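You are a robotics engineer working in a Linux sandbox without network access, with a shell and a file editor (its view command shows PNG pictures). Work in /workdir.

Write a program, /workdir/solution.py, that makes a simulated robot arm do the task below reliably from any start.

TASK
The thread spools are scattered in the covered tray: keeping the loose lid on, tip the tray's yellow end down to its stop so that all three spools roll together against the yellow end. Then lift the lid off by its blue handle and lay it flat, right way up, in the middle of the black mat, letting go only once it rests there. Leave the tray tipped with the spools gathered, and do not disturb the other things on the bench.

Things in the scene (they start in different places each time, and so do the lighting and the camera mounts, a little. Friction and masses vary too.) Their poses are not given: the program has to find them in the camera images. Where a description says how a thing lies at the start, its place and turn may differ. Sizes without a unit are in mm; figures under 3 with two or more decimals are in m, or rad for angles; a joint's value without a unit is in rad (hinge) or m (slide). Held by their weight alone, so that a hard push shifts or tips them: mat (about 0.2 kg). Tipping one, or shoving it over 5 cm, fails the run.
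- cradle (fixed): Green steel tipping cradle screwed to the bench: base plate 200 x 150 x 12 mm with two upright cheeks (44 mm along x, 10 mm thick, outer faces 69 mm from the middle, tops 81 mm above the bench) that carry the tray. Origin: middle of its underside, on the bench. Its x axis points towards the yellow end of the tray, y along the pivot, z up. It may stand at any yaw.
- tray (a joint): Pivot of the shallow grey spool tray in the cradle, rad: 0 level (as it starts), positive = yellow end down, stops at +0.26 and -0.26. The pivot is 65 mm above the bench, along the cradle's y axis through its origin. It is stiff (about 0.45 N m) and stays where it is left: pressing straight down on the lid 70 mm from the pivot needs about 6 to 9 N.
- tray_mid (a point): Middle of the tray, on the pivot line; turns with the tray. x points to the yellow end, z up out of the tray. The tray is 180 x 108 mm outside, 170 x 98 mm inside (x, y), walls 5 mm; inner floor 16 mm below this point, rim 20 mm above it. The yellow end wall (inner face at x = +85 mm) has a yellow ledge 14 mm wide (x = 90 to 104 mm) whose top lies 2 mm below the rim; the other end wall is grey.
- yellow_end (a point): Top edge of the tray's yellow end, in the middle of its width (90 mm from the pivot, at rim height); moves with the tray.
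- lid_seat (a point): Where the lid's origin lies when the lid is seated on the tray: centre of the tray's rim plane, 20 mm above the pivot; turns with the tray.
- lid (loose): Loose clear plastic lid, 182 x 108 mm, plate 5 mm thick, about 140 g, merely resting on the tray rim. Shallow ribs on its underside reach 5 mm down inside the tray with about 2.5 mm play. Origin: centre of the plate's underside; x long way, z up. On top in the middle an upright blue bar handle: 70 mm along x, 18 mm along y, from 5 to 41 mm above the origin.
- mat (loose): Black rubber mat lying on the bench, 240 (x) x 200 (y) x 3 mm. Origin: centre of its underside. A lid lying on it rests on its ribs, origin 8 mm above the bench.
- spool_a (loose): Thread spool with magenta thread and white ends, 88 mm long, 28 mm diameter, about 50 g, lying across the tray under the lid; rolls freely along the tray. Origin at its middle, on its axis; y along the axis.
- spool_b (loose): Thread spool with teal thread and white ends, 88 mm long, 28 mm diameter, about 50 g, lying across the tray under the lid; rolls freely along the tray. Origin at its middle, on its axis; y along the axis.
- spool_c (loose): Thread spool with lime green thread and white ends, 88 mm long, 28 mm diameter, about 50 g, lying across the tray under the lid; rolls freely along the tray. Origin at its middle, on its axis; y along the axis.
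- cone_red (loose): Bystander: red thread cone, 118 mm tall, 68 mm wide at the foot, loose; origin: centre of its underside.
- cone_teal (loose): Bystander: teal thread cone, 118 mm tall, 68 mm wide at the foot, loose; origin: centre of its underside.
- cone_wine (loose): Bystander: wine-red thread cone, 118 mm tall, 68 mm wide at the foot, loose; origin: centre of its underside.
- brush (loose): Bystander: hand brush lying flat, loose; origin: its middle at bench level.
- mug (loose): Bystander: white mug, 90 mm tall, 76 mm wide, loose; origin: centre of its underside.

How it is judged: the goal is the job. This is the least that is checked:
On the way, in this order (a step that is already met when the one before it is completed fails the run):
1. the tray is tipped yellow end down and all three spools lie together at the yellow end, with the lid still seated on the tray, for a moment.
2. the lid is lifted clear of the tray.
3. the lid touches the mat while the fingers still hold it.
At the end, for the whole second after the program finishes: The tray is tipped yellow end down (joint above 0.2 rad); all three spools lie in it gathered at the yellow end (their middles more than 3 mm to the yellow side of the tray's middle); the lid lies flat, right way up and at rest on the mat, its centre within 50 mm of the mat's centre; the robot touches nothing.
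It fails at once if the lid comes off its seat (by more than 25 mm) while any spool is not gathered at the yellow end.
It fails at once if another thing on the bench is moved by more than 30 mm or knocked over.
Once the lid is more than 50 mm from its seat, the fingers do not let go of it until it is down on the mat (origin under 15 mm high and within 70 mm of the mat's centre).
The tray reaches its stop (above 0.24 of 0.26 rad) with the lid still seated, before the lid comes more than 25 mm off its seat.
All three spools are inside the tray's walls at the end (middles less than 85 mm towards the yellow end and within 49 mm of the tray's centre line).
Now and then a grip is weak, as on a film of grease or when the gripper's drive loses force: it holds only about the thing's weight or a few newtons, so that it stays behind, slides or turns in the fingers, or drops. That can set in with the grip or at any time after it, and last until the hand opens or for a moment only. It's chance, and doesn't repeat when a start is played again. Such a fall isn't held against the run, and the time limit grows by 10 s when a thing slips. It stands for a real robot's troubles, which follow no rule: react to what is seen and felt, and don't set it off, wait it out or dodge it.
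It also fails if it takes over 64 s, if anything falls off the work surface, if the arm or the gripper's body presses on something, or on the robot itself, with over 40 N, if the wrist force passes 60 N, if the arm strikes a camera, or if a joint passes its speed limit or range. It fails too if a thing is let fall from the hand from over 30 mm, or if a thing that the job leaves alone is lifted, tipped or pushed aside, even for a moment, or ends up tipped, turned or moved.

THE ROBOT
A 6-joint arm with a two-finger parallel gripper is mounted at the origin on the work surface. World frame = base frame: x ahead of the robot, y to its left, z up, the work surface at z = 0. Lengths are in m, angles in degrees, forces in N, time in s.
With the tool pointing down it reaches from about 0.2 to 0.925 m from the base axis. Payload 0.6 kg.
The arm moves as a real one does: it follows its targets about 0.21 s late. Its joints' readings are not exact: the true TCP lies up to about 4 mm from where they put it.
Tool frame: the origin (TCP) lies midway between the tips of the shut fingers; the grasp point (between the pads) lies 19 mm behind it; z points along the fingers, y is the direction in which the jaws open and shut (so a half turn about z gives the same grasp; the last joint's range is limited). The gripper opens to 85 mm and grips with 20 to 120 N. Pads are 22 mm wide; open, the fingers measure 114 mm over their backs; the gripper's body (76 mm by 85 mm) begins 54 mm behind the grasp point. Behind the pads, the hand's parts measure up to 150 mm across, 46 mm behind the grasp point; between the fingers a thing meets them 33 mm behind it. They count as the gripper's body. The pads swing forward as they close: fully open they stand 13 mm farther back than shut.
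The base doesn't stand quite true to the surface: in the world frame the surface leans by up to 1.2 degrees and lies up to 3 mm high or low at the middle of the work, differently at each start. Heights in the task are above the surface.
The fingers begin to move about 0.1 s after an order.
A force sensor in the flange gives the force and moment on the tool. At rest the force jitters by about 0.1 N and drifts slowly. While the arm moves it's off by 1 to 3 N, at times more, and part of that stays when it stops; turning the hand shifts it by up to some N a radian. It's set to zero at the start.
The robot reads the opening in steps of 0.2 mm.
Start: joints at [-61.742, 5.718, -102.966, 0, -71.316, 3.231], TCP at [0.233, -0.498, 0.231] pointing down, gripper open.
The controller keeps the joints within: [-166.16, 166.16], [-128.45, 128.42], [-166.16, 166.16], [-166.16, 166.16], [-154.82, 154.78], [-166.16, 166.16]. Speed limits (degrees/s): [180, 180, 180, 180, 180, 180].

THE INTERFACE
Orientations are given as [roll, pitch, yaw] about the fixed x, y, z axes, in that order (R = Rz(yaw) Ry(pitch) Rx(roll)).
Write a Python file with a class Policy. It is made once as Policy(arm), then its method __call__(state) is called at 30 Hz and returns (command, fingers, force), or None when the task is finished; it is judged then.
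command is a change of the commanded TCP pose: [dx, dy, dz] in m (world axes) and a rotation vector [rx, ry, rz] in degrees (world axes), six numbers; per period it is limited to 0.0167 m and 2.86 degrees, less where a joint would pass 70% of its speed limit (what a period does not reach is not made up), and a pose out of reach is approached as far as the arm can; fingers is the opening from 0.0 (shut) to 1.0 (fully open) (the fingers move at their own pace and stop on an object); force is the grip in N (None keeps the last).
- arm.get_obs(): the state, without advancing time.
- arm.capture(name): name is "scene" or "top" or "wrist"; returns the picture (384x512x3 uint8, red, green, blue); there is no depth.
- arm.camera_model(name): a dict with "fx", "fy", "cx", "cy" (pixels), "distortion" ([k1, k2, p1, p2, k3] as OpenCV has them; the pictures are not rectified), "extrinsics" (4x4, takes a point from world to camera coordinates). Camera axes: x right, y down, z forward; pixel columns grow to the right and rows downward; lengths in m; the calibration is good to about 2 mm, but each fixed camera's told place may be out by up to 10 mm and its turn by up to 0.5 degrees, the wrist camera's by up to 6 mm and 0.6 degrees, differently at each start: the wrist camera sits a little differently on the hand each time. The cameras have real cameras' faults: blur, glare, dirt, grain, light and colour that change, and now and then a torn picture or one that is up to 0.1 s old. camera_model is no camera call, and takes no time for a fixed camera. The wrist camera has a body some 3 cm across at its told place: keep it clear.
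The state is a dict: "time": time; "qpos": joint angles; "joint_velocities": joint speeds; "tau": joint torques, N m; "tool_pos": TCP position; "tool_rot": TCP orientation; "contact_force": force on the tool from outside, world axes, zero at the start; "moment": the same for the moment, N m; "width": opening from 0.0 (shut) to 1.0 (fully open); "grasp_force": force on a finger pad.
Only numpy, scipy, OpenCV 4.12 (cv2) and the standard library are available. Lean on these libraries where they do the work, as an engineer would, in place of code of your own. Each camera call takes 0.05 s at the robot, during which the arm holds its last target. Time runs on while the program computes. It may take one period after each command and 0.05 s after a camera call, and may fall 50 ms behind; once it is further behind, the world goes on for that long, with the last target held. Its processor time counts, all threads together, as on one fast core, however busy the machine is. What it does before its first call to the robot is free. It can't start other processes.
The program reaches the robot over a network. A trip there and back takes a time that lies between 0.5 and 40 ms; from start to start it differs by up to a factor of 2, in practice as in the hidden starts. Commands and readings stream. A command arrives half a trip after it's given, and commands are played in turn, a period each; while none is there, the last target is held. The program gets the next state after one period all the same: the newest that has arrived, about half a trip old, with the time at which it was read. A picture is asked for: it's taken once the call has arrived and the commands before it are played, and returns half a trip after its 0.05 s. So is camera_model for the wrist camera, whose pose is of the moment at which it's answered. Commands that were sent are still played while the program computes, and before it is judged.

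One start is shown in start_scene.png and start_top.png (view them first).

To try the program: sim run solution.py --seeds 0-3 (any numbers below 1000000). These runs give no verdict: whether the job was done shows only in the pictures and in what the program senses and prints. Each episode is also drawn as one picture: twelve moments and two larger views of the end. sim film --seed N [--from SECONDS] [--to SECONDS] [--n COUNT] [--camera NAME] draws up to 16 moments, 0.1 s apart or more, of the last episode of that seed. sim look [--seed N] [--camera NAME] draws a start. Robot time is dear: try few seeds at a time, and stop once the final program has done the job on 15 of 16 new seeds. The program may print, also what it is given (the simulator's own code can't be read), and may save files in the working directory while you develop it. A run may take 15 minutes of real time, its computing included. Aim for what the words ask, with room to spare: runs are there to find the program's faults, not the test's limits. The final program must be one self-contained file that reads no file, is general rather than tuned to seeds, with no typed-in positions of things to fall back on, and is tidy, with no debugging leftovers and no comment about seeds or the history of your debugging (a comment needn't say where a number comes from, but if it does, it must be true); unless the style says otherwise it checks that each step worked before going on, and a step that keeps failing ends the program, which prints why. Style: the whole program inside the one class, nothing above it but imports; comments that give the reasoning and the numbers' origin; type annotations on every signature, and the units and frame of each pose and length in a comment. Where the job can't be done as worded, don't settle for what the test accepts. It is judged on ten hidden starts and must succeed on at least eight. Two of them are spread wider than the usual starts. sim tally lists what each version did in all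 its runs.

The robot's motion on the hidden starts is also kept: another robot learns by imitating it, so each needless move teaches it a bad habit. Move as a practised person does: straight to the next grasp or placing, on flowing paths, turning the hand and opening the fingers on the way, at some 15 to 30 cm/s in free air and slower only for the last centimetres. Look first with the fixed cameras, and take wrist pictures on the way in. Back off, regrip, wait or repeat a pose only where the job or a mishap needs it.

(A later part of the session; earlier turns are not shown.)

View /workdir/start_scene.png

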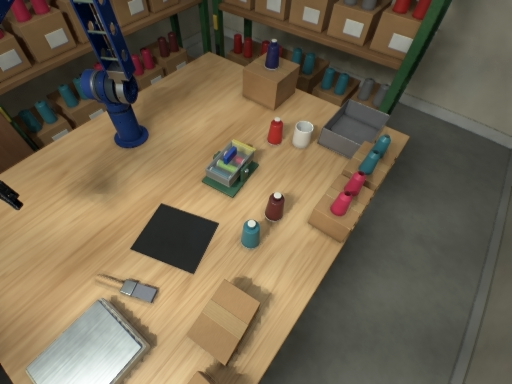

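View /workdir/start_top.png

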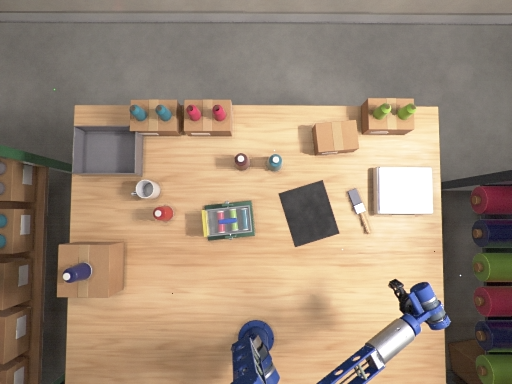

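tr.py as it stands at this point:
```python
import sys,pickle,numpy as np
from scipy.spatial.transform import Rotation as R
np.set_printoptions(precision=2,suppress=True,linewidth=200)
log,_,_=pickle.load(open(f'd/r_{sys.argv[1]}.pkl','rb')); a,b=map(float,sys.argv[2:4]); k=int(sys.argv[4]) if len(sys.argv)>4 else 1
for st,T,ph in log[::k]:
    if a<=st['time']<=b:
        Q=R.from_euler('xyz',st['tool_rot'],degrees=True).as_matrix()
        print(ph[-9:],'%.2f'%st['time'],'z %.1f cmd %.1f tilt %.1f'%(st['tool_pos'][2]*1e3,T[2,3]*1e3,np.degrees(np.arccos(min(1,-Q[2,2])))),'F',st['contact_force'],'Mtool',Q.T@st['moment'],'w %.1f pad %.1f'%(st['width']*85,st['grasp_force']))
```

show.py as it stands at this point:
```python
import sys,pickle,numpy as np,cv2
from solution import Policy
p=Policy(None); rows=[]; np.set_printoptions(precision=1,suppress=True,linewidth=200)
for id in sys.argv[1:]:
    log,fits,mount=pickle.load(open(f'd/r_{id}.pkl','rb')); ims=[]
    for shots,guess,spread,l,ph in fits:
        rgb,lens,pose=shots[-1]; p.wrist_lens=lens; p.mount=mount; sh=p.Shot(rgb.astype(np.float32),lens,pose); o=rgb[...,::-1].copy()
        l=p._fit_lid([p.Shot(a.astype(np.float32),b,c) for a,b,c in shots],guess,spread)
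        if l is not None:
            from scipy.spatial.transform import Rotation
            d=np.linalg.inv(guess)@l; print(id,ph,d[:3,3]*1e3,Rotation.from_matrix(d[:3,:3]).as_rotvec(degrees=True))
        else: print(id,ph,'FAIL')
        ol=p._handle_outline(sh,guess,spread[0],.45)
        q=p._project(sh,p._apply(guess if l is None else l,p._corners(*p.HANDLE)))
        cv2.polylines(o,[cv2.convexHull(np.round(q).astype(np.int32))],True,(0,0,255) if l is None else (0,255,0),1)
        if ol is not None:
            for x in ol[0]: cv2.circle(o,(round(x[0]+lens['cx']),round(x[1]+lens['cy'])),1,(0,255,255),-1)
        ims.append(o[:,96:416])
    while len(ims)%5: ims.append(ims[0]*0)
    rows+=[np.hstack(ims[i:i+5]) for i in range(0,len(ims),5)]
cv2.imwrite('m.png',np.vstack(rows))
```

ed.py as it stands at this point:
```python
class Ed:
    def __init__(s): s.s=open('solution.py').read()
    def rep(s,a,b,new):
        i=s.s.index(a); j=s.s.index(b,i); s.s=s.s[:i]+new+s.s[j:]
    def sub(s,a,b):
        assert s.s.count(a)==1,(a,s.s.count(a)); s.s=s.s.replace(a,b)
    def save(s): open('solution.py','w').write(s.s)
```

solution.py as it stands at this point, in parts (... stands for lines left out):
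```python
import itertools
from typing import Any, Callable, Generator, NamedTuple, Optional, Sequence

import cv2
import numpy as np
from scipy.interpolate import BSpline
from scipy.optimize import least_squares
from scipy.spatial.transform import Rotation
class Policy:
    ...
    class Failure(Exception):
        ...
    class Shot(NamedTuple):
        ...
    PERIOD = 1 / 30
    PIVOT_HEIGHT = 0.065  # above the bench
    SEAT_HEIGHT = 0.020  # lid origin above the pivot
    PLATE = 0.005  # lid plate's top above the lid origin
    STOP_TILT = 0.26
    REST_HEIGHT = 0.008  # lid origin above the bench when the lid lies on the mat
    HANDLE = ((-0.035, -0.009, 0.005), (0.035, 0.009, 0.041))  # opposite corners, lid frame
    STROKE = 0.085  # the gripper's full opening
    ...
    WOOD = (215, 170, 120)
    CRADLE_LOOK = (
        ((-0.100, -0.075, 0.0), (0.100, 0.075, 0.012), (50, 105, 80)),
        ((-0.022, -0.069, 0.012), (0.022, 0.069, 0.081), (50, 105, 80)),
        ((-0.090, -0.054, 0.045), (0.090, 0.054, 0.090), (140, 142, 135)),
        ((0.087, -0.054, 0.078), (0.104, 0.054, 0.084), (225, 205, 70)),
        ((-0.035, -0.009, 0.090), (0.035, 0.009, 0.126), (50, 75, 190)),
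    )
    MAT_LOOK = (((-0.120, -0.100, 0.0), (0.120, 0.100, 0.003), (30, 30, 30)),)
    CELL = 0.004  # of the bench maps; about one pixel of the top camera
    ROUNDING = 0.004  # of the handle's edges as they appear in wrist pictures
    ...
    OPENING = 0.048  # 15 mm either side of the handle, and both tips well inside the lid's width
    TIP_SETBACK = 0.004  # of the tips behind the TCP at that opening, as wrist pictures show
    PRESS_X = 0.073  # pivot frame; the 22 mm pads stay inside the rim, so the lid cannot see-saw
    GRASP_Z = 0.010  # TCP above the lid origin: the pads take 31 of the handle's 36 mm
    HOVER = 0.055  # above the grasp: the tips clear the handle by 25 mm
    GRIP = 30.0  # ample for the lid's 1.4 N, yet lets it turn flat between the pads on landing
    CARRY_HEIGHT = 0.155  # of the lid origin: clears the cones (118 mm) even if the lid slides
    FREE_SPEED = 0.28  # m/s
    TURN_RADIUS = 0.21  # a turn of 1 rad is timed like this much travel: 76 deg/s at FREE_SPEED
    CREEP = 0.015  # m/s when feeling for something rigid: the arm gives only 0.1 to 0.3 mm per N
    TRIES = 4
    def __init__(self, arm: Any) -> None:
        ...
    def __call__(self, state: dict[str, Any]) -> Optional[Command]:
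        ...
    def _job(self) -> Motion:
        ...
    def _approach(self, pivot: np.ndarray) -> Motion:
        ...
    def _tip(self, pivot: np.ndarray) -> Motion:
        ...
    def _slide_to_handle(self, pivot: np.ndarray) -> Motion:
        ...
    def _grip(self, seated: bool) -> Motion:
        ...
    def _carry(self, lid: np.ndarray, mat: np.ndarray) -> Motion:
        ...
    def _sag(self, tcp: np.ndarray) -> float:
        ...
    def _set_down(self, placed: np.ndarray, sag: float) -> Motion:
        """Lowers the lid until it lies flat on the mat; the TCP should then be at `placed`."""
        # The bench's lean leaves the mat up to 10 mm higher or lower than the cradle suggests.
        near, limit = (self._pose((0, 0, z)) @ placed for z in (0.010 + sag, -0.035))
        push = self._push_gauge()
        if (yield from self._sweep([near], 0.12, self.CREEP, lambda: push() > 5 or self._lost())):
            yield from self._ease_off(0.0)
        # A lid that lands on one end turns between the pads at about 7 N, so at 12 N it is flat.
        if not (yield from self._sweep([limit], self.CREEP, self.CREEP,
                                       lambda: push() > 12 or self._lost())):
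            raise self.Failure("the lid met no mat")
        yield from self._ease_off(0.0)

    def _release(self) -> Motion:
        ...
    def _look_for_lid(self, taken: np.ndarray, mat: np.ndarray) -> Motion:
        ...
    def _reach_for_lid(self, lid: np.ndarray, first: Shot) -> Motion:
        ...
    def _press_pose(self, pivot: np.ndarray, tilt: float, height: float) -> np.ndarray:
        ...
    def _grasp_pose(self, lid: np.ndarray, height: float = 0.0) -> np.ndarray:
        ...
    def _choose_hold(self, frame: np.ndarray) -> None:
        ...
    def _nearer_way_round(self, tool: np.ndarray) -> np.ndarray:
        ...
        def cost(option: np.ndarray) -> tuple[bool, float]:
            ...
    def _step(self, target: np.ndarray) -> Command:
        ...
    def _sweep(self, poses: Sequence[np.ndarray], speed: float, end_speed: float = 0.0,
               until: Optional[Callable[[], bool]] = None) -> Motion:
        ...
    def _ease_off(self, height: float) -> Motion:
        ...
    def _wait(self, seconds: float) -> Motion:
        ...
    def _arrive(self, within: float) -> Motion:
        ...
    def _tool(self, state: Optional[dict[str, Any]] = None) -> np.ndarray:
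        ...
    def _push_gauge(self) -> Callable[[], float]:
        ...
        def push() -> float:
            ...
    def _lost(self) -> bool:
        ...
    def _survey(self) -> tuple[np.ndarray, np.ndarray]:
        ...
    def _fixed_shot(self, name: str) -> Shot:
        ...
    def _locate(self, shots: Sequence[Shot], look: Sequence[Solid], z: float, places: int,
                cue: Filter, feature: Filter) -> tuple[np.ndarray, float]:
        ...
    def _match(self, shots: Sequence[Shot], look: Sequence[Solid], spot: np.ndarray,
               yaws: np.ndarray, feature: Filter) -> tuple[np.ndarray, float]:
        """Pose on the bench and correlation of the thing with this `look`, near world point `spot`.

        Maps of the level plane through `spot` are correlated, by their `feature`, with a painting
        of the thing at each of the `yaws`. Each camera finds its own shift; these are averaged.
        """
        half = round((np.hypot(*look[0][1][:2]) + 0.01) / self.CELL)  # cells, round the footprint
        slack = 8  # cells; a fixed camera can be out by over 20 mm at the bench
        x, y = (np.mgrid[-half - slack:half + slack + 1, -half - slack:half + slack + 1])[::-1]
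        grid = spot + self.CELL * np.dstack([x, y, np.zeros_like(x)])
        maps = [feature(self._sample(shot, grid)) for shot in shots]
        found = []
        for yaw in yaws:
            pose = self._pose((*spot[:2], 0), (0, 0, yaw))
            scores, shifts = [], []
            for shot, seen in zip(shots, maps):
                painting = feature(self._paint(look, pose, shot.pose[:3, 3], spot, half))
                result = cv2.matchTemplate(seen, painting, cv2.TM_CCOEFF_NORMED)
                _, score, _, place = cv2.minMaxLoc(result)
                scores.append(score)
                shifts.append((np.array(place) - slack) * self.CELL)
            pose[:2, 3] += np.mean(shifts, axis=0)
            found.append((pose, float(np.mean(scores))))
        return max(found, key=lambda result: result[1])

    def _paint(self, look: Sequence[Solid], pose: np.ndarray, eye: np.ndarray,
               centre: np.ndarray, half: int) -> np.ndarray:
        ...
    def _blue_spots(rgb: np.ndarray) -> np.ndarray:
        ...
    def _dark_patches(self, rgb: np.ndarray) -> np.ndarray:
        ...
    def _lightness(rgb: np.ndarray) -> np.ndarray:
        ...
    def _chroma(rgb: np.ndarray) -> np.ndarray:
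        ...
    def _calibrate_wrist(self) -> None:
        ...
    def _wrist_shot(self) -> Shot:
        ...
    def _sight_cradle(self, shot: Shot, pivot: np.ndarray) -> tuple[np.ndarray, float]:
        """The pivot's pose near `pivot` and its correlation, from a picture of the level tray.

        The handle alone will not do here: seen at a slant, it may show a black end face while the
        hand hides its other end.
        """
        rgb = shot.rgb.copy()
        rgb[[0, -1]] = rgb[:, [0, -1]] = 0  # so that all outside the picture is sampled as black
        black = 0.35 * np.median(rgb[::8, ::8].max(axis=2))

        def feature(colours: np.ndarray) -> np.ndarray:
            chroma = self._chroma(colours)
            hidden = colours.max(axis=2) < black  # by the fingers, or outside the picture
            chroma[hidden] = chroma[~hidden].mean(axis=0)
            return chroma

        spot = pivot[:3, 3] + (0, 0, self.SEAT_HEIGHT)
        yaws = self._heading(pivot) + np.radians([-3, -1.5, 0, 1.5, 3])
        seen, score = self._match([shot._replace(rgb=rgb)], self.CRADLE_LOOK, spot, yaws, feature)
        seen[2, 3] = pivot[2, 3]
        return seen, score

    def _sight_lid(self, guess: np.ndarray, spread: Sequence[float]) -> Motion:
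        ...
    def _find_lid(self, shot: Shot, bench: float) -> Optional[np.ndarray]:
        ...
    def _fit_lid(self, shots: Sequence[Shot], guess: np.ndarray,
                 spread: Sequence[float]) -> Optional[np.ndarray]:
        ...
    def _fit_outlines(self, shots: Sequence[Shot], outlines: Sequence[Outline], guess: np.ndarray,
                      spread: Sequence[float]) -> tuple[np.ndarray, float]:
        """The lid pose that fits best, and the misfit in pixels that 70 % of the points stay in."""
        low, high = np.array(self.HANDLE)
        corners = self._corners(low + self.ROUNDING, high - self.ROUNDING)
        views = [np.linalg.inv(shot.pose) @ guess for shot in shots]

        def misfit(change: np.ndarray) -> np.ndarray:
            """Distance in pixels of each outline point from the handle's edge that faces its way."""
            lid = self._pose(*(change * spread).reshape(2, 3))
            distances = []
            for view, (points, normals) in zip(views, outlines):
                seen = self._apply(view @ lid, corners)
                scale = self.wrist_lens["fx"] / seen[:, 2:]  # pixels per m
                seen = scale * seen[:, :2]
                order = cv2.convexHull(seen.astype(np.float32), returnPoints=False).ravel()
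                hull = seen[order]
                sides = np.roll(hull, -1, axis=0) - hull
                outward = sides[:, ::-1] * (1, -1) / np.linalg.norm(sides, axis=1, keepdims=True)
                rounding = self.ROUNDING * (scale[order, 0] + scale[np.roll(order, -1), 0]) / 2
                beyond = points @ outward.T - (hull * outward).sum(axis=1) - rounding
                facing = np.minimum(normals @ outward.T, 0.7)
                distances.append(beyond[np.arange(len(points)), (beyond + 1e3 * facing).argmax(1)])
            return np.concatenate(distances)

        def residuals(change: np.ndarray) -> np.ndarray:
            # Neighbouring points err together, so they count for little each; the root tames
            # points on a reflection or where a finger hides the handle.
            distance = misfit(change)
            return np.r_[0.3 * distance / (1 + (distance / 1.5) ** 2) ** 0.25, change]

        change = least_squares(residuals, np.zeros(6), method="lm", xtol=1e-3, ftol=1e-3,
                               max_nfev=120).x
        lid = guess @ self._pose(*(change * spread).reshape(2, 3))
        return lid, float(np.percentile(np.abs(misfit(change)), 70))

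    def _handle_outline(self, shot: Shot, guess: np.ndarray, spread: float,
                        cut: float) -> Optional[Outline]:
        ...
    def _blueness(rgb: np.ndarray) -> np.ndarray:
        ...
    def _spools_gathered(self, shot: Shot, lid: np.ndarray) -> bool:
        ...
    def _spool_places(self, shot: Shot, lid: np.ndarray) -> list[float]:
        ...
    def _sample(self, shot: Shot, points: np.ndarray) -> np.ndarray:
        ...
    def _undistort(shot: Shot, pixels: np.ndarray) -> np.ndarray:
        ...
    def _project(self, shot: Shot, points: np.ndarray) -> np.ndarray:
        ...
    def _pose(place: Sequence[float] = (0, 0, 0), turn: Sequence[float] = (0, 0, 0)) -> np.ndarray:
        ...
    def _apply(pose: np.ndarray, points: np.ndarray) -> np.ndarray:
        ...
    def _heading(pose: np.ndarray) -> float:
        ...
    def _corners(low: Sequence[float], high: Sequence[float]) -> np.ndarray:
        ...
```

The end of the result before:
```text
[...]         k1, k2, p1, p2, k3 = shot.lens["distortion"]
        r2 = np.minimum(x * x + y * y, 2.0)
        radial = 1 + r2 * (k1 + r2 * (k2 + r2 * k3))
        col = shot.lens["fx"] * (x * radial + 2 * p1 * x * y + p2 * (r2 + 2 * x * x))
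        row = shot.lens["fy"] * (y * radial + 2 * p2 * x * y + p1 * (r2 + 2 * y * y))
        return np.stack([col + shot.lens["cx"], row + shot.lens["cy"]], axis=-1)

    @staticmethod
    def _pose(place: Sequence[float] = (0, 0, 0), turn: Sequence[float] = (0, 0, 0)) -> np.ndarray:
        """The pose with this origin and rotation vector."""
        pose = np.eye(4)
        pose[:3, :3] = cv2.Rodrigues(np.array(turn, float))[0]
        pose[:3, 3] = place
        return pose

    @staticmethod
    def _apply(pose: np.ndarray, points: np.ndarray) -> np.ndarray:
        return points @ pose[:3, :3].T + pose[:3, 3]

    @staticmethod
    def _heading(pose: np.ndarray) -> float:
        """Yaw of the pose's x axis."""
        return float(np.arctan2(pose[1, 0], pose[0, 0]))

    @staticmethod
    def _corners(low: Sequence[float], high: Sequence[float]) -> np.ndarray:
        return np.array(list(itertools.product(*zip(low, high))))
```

```bash
cd /workdir; cat solution.py wrap.txt > dev.py; cat solution.py wrap.txt tilt.txt > devtilt.py; mv d/r_* old/; sim run devtilt.py --seeds 10 | grep -v drawn;  sim run dev.py --seeds 11-17 | grep -v -e drawn -e printed
```

```text
seed 10: ran (14.67 s, 0.45 s of it while the program computed)
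  peaks (forces smoothed over 0.04 s; joint_speed as a share of its limit): {'wrist_N': 25.15, 'joint_speed': 0.24}
  printed:
    id 656_132 yaw -126 mat [ 532. -140.]
    0.00 _approach z 230.3 w 84.9 pad 0.0
        cradle [6.5 4.7] 0.0 0.76
    4.39 _tip z 116.7 w 47.9 pad 0.0
    6.16 _slide_to_handle z 70.9 w 48.1 pad 7.8
        fit [ 0.6  1.2 -0.8] [-0.1  0.1 -0.6] 15ms
        spools True [13. 73. 43.]
    7.20 _grip z 98.6 w 47.9 pad 0.0
    7.60 _carry z 98.6 w 17.5 pad 30.4
        fit [ 0.2  0.1 -2.8] [0.  0.9 0.1] 13ms
        sag 0.0
    9.67 _carry/_set_down z 108.9 w 17.5 pad 29.8
    12.38 _release z 22.3 w 17.5 pad 32.8
    13.14 _look_for_lid z 62.2 w 47.9 pad 0.0
        fit FAILED
        fit [-1.9  1.2 -1.6] [ 1.2 -1.4  0.5] 12ms
    Done: the tray is tipped and the lid lies on the mat.
    13.28  z 73.6 w 47.9 pad 0.0
1 run
seed 11: ran (13.31 s, 0.53 s of it while the program computed)
  peaks (forces smoothed over 0.04 s; joint_speed as a share of its limit): {'wrist_N': 18.9, 'joint_speed': 0.34}
    id 564_28 yaw -169 mat [ 506. -324.]
    0.00 _approach z 230.3 w 84.9 pad 0.0
        cradle [-12.5  -1.6] -3.0 0.77
    3.98 _tip z 115.9 w 47.9 pad 0.0
    5.84 _slide_to_handle z 65.0 w 48.1 pad 6.8
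        fit [ 0.1 -4.8 -0.7] [-0.1  0.   2.4] 15ms
        spools True [73. 47. 13.]
    7.03 _grip z 93.1 w 47.9 pad 0.0
    7.43 _carry z 93.0 w 17.5 pad 30.9
        fit [ 0.1 -0.4 -2.3] [0.  0.3 0.1] 6ms
        sag 0.0
    9.50 _carry/_set_down z 106.2 w 17.5 pad 30.5
    11.00 _release z 18.9 w 17.5 pad 33.0
    11.77 _look_for_lid z 57.0 w 47.9 pad 0.0
        fit FAILED
        fit [  3.3   1.6 -12.1] [ 3.3 -0.8  1. ] 8ms
    Done: the tray is tipped and the lid lies on the mat.
    11.90  z 69.5 w 47.9 pad 0.0
seed 12: ran (13.02 s, 0.34 s of it while the program computed)
  peaks (forces smoothed over 0.04 s; joint_speed as a share of its limit): {'wrist_N': 19.26, 'joint_speed': 0.4}
    id 490_130 yaw -116 mat [656. -76.]
    0.00 _approach z 230.3 w 84.9 pad 0.0
        cradle [-0.  0.] 1.5 0.67
    3.70 _tip z 115.9 w 47.9 pad 0.0
    5.43 _slide_to_handle z 68.5 w 48.1 pad 6.9
        fit [ 4.1 -1.7 -1.5] [ 0.   0.  -0.7] 9ms
        spools True [13. 41. 69.]
    6.55 _grip z 95.9 w 47.9 pad 0.0
    6.95 _carry z 94.4 w 17.5 pad 29.1
        fit [ 0.2 -0.7 -1.7] [-0.  -1.1  0.1] 14ms
        sag 0.0
    9.22 _carry/_set_down z 105.9 w 17.5 pad 29.3
    10.73 _release z 22.1 w 17.5 pad 31.8
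    11.50 _look_for_lid z 61.7 w 47.9 pad 0.0
        fit FAILED
        fit [  1.7   0.7 -12.5] [1.1 1.5 0.1] 8ms
    Done: the tray is tipped and the lid lies on the mat.
    11.63  z 73.2 w 47.9 pad 0.0
seed 13: ran (13.65 s, 0.57 s of it while the program computed)
  peaks (forces smoothed over 0.04 s; joint_speed as a share of its limit): {'wrist_N': 18.72, 'joint_speed': 0.28}
    id 576_122 yaw 161 mat [ 496. -306.]
    0.00 _approach z 230.4 w 84.9 pad 0.0
        cradle [2.5 5.1] -1.5 0.83
    4.22 _tip z 116.4 w 47.9 pad 0.0
    5.85 _slide_to_handle z 71.5 w 48.1 pad 6.7
        fit [-1.1 -0.7 -1.1] [0.  0.  1.5] 6ms
        spools True [15. 75. 45.]
    6.92 _grip z 98.8 w 47.9 pad 0.0
    7.33 _carry z 98.8 w 17.5 pad 30.5
        fit [-0.5 -0.4 -1.6] [0.  0.4 0. ] 11ms
        sag 0.0
    9.62 _carry/_set_down z 106.8 w 17.5 pad 30.2
    11.37 _release z 20.7 w 17.5 pad 32.8
    12.13 _look_for_lid z 60.0 w 47.9 pad 0.0
        fit FAILED
        fit [ -1.5   0.5 -11.2] [ 0.6 -1.1 -0.3] 7ms
    Done: the tray is tipped and the lid lies on the mat.
    12.27  z 71.3 w 47.9 pad 0.0
seed 14: ran (13.32 s, 0.74 s of it while the program computed)
  peaks (forces smoothed over 0.04 s; joint_speed as a share of its limit): {'wrist_N': 17.9, 'joint_speed': 0.37}
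    id 580_22 yaw 129 mat [ 492. -312.]
    0.00 _approach z 230.6 w 84.9 pad 0.0
        cradle [-11.3  -1.2] -0.0 0.79
    4.19 _tip z 117.5 w 47.9 pad 0.0
    5.86 _slide_to_handle z 69.5 w 48.1 pad 6.7
        fit [ 4.4 -0.6  0.3] [-0.   0.1  0.5] 9ms
        spools True [13. 73. 45.]
    6.91 _grip z 97.3 w 47.9 pad 0.0
    7.31 _carry z 96.8 w 17.5 pad 31.3
        fit [ 1.9 -0.  -1.2] [ 0.   1.3 -0. ] 15ms
        sag 0.0
    9.47 _carry/_set_down z 108.4 w 17.5 pad 31.2
    11.03 _release z 22.2 w 17.5 pad 33.7
    11.79 _look_for_lid z 61.0 w 47.9 pad 0.0
        fit FAILED
        fit [ -0.7  -0.2 -11.3] [-0.1 -6.6 -0.2] 16ms
    Done: the tray is tipped and the lid lies on the mat.
    11.93  z 73.0 w 47.9 pad 0.0
seed 15: ran (13.31 s, 0.48 s of it while the program computed)
  peaks (forces smoothed over 0.04 s; joint_speed as a share of its limit): {'wrist_N': 18.43, 'joint_speed': 0.35}
    id 590_140 yaw -163 mat [ 568. -132.]
    0.00 _approach z 230.3 w 84.9 pad 0.0
        cradle [-3.8  1.2] -0.0 0.77
    4.20 _tip z 116.2 w 47.9 pad 0.0
    5.90 _slide_to_handle z 68.7 w 48.1 pad 7.6
        fit [ 2.6  0.5 -0.5] [-0.   0.1 -1.1] 11ms
        spools True [13. 73. 43.]
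    6.95 _grip z 96.6 w 47.9 pad 0.0
    7.35 _carry z 96.2 w 17.5 pad 31.3
        fit [ 0.5  0.9 -1.1] [-0.   1.2  0.1] 7ms
        sag 0.0
    9.08 _carry/_set_down z 106.3 w 17.5 pad 31.1
    11.03 _release z 15.6 w 17.5 pad 33.7
    11.79 _look_for_lid z 55.7 w 47.9 pad 0.0
        fit FAILED
        fit [ -4.6  -0.  -16.7] [-0.5  0.2  0.4] 8ms
    Done: the tray is tipped and the lid lies on the mat.
    11.93  z 67.0 w 47.9 pad 0.0
seed 16: ran (13.63 s, 0.51 s of it while the program computed)
  peaks (forces smoothed over 0.04 s; joint_speed as a share of its limit): {'wrist_N': 19.85, 'joint_speed': 0.26}
    id 572_194 yaw -56 mat [ 568. -252.]
    0.00 _approach z 230.4 w 84.9 pad 0.0
        cradle [-3.3  2.2] 1.5 0.72
    4.25 _tip z 116.8 w 47.9 pad 0.0
    6.15 _slide_to_handle z 70.3 w 48.1 pad 8.4
        fit [ 1.5  1.5 -0.5] [ 0.   0.  -0.4] 10ms
        spools True [15. 43. 71.]
    7.20 _grip z 98.4 w 47.9 pad 0.0
    7.60 _carry z 98.3 w 17.5 pad 31.7
        fit [-0.3 -0.7 -2.3] [ 0.  -0.8  0. ] 9ms
        sag 0.0
    9.93 _carry/_set_down z 108.2 w 17.5 pad 31.3
    11.35 _release z 26.0 w 17.5 pad 33.8
    12.12 _look_for_lid z 66.1 w 47.9 pad 0.0
        fit FAILED
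        fit [  3.6   0.9 -14.1] [1.7 0.6 0. ] 12ms
    Done: the tray is tipped and the lid lies on the mat.
    12.25  z 77.5 w 47.9 pad 0.0
seed 17: ran (14.1 s, 0.4 s of it while the program computed)
  peaks (forces smoothed over 0.04 s; joint_speed as a share of its limit): {'wrist_N': 18.67, 'joint_speed': 0.26}
    id 582_184 yaw -47 mat [ 566. -218.]
    0.00 _approach z 231.0 w 84.9 pad 0.0
        cradle [2.7 2.9] -1.5 0.64
    4.20 _tip z 116.9 w 47.9 pad 0.0
    5.97 _slide_to_handle z 72.1 w 48.1 pad 6.8
        fit FAILED
    6.83 _slide_to_handle/_sight_lid z 98.7 w 47.9 pad 0.0
        fit FAILED
        spools True [71. 11. 43.]
    7.03 _slide_to_handle z 99.5 w 47.9 pad 0.0
    7.14 _grip z 99.5 w 47.9 pad 0.0
    7.54 _carry z 100.1 w 17.5 pad 29.1
        fit [ 4.2 -0.3 -0.2] [-0.1  0.1  0. ] 8ms
        sag 0.0
    9.74 _carry/_set_down z 109.4 w 17.5 pad 29.2
    11.80 _release z 17.2 w 17.5 pad 35.5
    12.57 _look_for_lid z 55.6 w 47.9 pad 0.0
        fit FAILED
        fit [-0.5  1.1 -5.6] [ 1.1 -2.1  0.5] 8ms
    Done: the tray is tipped and the lid lies on the mat.
    12.70  z 67.6 w 47.9 pad 0.0
7 run
```

```bash
cd /workdir; python3 tr.py 656_132 10.8 12.6 2; python3 show.py 564_28 490_130 582_184 580_22 >/dev/null
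```

View /workdir/m.png

```text
_set_down 10.84 z 40.1 cmd 34.9 tilt 11.7 F [ 0.86 -3.13 -1.52] Mtool [ 0.06 -0.23 -0.12] w 17.5 pad 29.8
_set_down 10.91 z 39.1 cmd 33.9 tilt 11.7 F [ 0.86 -2.67  3.24] Mtool [ 0.08 -0.4  -0.11] w 17.5 pad 30.4
_set_down 10.97 z 38.6 cmd 32.9 tilt 11.8 F [ 0.92 -2.07  5.2 ] Mtool [ 0.19 -0.45 -0.08] w 17.5 pad 30.7
_set_down 11.04 z 38.0 cmd 31.9 tilt 11.8 F [ 0.61 -2.34  5.46] Mtool [ 0.29 -0.47 -0.07] w 17.5 pad 30.8
_set_down 11.11 z 37.2 cmd 30.9 tilt 11.9 F [ 1.64 -2.29  5.8 ] Mtool [ 0.31 -0.3  -0.06] w 17.5 pad 30.8
_set_down 11.18 z 36.5 cmd 29.9 tilt 11.9 F [ 2.42 -2.43  6.24] Mtool [ 0.29 -0.21 -0.07] w 17.5 pad 30.9
_set_down 11.24 z 35.8 cmd 28.9 tilt 12.0 F [ 2.72 -2.81  6.27] Mtool [ 0.26 -0.11 -0.08] w 17.5 pad 30.9
_set_down 11.31 z 35.0 cmd 27.9 tilt 12.0 F [ 3.43 -3.35  6.58] Mtool [ 0.25  0.   -0.08] w 17.5 pad 31.0
_set_down 11.38 z 34.3 cmd 26.9 tilt 12.1 F [ 3.68 -3.07  6.95] Mtool [ 0.25  0.08 -0.07] w 17.5 pad 31.0
_set_down 11.44 z 33.6 cmd 25.9 tilt 12.2 F [ 3.72 -3.33  6.81] Mtool [ 0.22  0.16 -0.07] w 17.5 pad 31.1
_set_down 11.51 z 32.8 cmd 24.9 tilt 12.2 F [ 4.73 -3.32  6.86] Mtool [ 0.23  0.2  -0.07] w 17.5 pad 31.1
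_set_down 11.57 z 32.1 cmd 23.9 tilt 12.2 F [ 5.25 -3.29  7.44] Mtool [ 0.24  0.33 -0.05] w 17.5 pad 31.2
_set_down 11.64 z 31.3 cmd 22.9 tilt 12.3 F [ 5.27 -3.6   7.47] Mtool [ 0.19  0.36 -0.06] w 17.5 pad 31.3
_set_down 11.71 z 30.5 cmd 21.9 tilt 12.3 F [ 5.74 -4.02  7.84] Mtool [ 0.2   0.47 -0.04] w 17.5 pad 31.3
_set_down 11.78 z 29.7 cmd 20.9 tilt 12.4 F [ 6.18 -3.75  8.2 ] Mtool [ 0.15  0.51 -0.05] w 17.5 pad 31.4
_set_down 11.84 z 28.7 cmd 19.9 tilt 12.4 F [ 5.53 -3.9   7.3 ] Mtool [ 0.15  0.43 -0.04] w 17.5 pad 31.4
_set_down 11.91 z 27.6 cmd 18.9 tilt 12.3 F [ 5.42 -4.13  7.06] Mtool [ 0.15  0.42 -0.03] w 17.5 pad 31.4
_set_down 11.97 z 26.4 cmd 17.9 tilt 12.3 F [ 5.71 -4.54  6.95] Mtool [ 0.13  0.39 -0.05] w 17.5 pad 31.6
_set_down 12.04 z 25.3 cmd 16.9 tilt 12.3 F [ 5.64 -3.89  7.18] Mtool [ 0.15  0.33 -0.05] w 17.5 pad 31.7
_set_down 12.11 z 24.2 cmd 15.9 tilt 12.3 F [ 5.25 -3.74  7.16] Mtool [ 0.17  0.26 -0.04] w 17.5 pad 31.7
_set_down 12.18 z 23.0 cmd 14.9 tilt 12.2 F [ 5.03 -3.76  7.16] Mtool [ 0.2   0.21 -0.03] w 17.5 pad 31.8
_set_down 12.24 z 22.3 cmd 22.3 tilt 12.2 F [-2.2  -3.43 22.65] Mtool [ 0.22 -0.39 -0.04] w 17.5 pad 34.1
_set_down 12.31 z 22.3 cmd 22.3 tilt 12.2 F [-3.59 -1.89 26.  ] Mtool [ 0.5  -0.52 -0.03] w 17.5 pad 34.6
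_release 12.38 z 22.3 cmd 22.3 tilt 12.2 F [ 2.19 -3.45 12.36] Mtool [ 0.35 -0.01 -0.04] w 17.5 pad 32.8
_release 12.44 z 22.5 cmd 22.3 tilt 12.2 F [ 4.07 -4.13  3.75] Mtool [ 0.19  0.18 -0.01] w 17.5 pad 31.4
_release 12.51 z 22.4 cmd 22.3 tilt 12.0 F [ 2.37 -3.68  0.62] Mtool [ 0.15  0.02 -0.08] w 17.9 pad 3.3
_release 12.57 z 21.6 cmd 23.1 tilt 11.6 F [ 0.27 -2.88 -0.38] Mtool [ 0.06 -0.18 -0.1 ] w 26.9 pad 0.0
```

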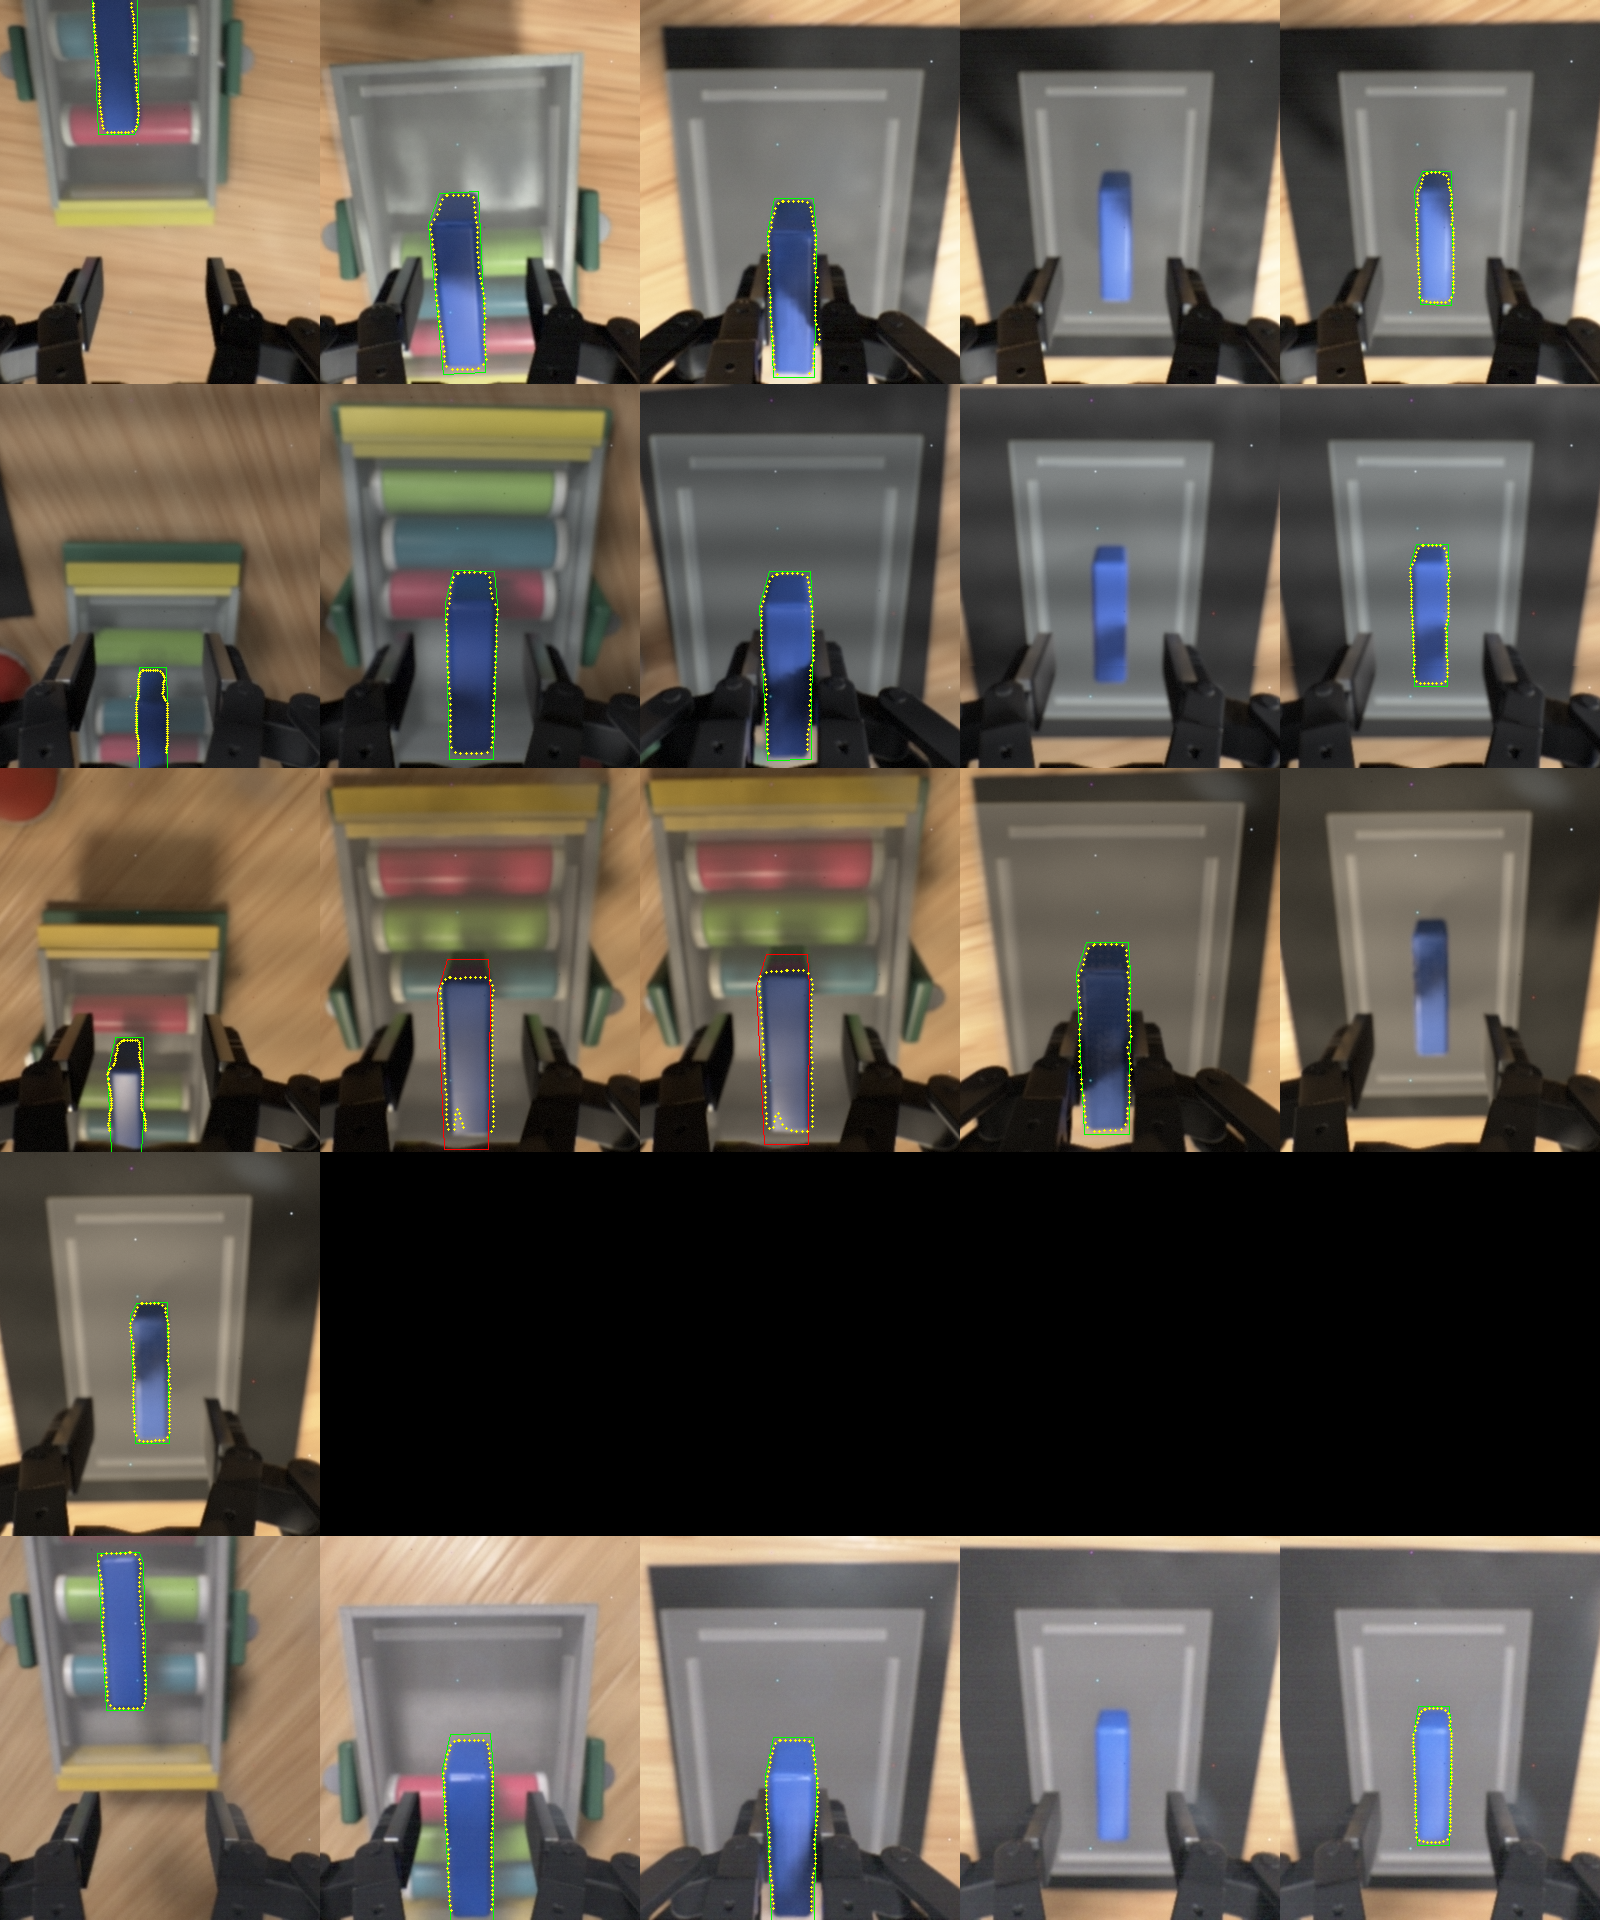

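```bash
cd /workdir; python3 - <<'E'
from ed import Ed
e=Ed(); rep,sub=e.rep,e.sub
sub("        yaws = self._heading(pivot) + np.radians([-3, -1.5, 0, 1.5, 3])\n","        yaws = [self._heading(pivot)]  # the fixed cameras see all of the tray and tell yaw better\n")
sub("yaws: np.ndarray, feature","yaws: Iterable[float], feature")
sub("Generator, NamedTuple","Generator, Iterable, NamedTuple")
sub("misfit(change)), 70))","misfit(change)), 60))"); sub("that 70 % of","that 60 % of")
sub("turns between the pads at about 7 N","turns between the pads at 7 to 9 N")
e.save()
E
cat > off5.py <<'E'
import sys,pickle,glob,numpy as np,cv2,time
from solution import Policy
p=Policy(None); np.set_printoptions(precision=2,suppress=True,linewidth=200); rng=np.random.default_rng(0)
bad=n=0
for f in sorted(glob.glob('d/r_*')+glob.glob('old/r_*')):
    log,fits,mount=pickle.load(open(f,'rb')); p.mount=mount; out=''
    for shots,guess,spread,l0,ph in fits:
        rgb,lens,pose=shots[-1]; p.wrist_lens=lens; sh=p.Shot(rgb.astype(np.float32),lens,pose)
        if ph=='_approach': out+=' scattered->%s'%p._spools_gathered(sh,guess)
        if ph=='_slide_to_handle':
            l=p._fit_lid([sh],guess,spread); out+=' fit %s'%(None if l is None else (np.linalg.inv(guess)@l)[:3,3]*1e3); l=guess if l is None else l
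            k=kf=0
            for i in range(30):
                yy,xx=np.mgrid[:384,:512]; g=np.exp(-((xx-rng.uniform(150,360))**2+(yy-rng.uniform(50,380))**2)/2/rng.uniform(30,150)**2)[...,None]
                im=sh.rgb*rng.uniform(.5,1.7)*rng.uniform(.85,1.15,3); a=g*rng.uniform(0,.6); im=np.clip(im*(1-a)+a*255*rng.uniform(.6,1,3)+rng.normal(0,5,im.shape),0,255).astype(np.float32)
                s2=sh._replace(rgb=im); l2=p._fit_lid([s2],guess,spread)
                if l2 is None: kf+=1; l2=l
                elif abs((np.linalg.inv(l)@l2)[1,3])>.002: out+=' LAT%.1f'%((np.linalg.inv(l)@l2)[1,3]*1e3)
                if not p._spools_gathered(s2,l2): k+=1; out+=str(np.round(np.array(p._spool_places(s2,l2))*1e3))
            out+=' stress: spool fails %d fit fails %d'%(k,kf)
    print(f,out)
E
python3 off5.py
```

```text
d/r_490_130.pkl  scattered->False fit [ 4.1  -1.69 -1.47] stress: spool fails 0 fit fails 0
d/r_564_28.pkl  scattered->False fit [ 0.13 -4.78 -0.67][ 75. -45.  15.][ 73. -43.  15.] stress: spool fails 2 fit fails 1
d/r_572_194.pkl  scattered->False fit [ 1.48  1.45 -0.52] stress: spool fails 0 fit fails 0
d/r_576_122.pkl  scattered->False fit [-1.11 -0.66 -1.14][ 15.  77. -69.] stress: spool fails 1 fit fails 2
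d/r_580_22.pkl  scattered->False fit [ 4.39 -0.61  0.34][ 13.  75. -77.][ 13. -31.  45.] stress: spool fails 2 fit fails 0
d/r_582_184.pkl  scattered->False fit [-4.12 -1.48  0.67] stress: spool fails 0 fit fails 10
d/r_590_140.pkl  scattered->False fit [ 2.62  0.54 -0.46][ 13.  73. -51.][ 13. -53.  43.][ 13.  73. -55.][ 13.  75. -53.] stress: spool fails 4 fit fails 0
d/r_656_132.pkl  scattered->False fit [ 0.63  1.24 -0.84][ 13. -77.  45.] stress: spool fails 1 fit fails 0
old/r_476_248.pkl  scattered->False fit [ 2.37  1.09 -0.59][ 49. -75.  73.][25. -9. 53.] stress: spool fails 2 fit fails 0
old/r_512_186.pkl  scattered->False fit [ 5.69 -3.52 -0.28][57. 27. -5.][ 73. -69.  15.][ 41.  11. -21.][ 71. -73.  15.] stress: spool fails 4 fit fails 6
old/r_540_190.pkl  scattered->False fit [ 2.4  -1.47 -0.62] stress: spool fails 0 fit fails 0
old/r_590_84.pkl  scattered->False fit [-1.02  1.51 -0.79][ 17. -53.  45.] stress: spool fails 1 fit fails 0
old/r_610_196.pkl  scattered->False fit [19.32  0.17 -1.01][ 71. -71.  43.][ 43.  69. -73.][ 49. -77.  19.] stress: spool fails 3 fit fails 0
old/r_666_140.pkl  scattered->False fit [-15.46   4.85   0.44][ 19.  51. -61.][  7.  37. -79.][ 25. -55.  77.][  9. -73.  67.] stress: spool fails 4 fit fails 2
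```

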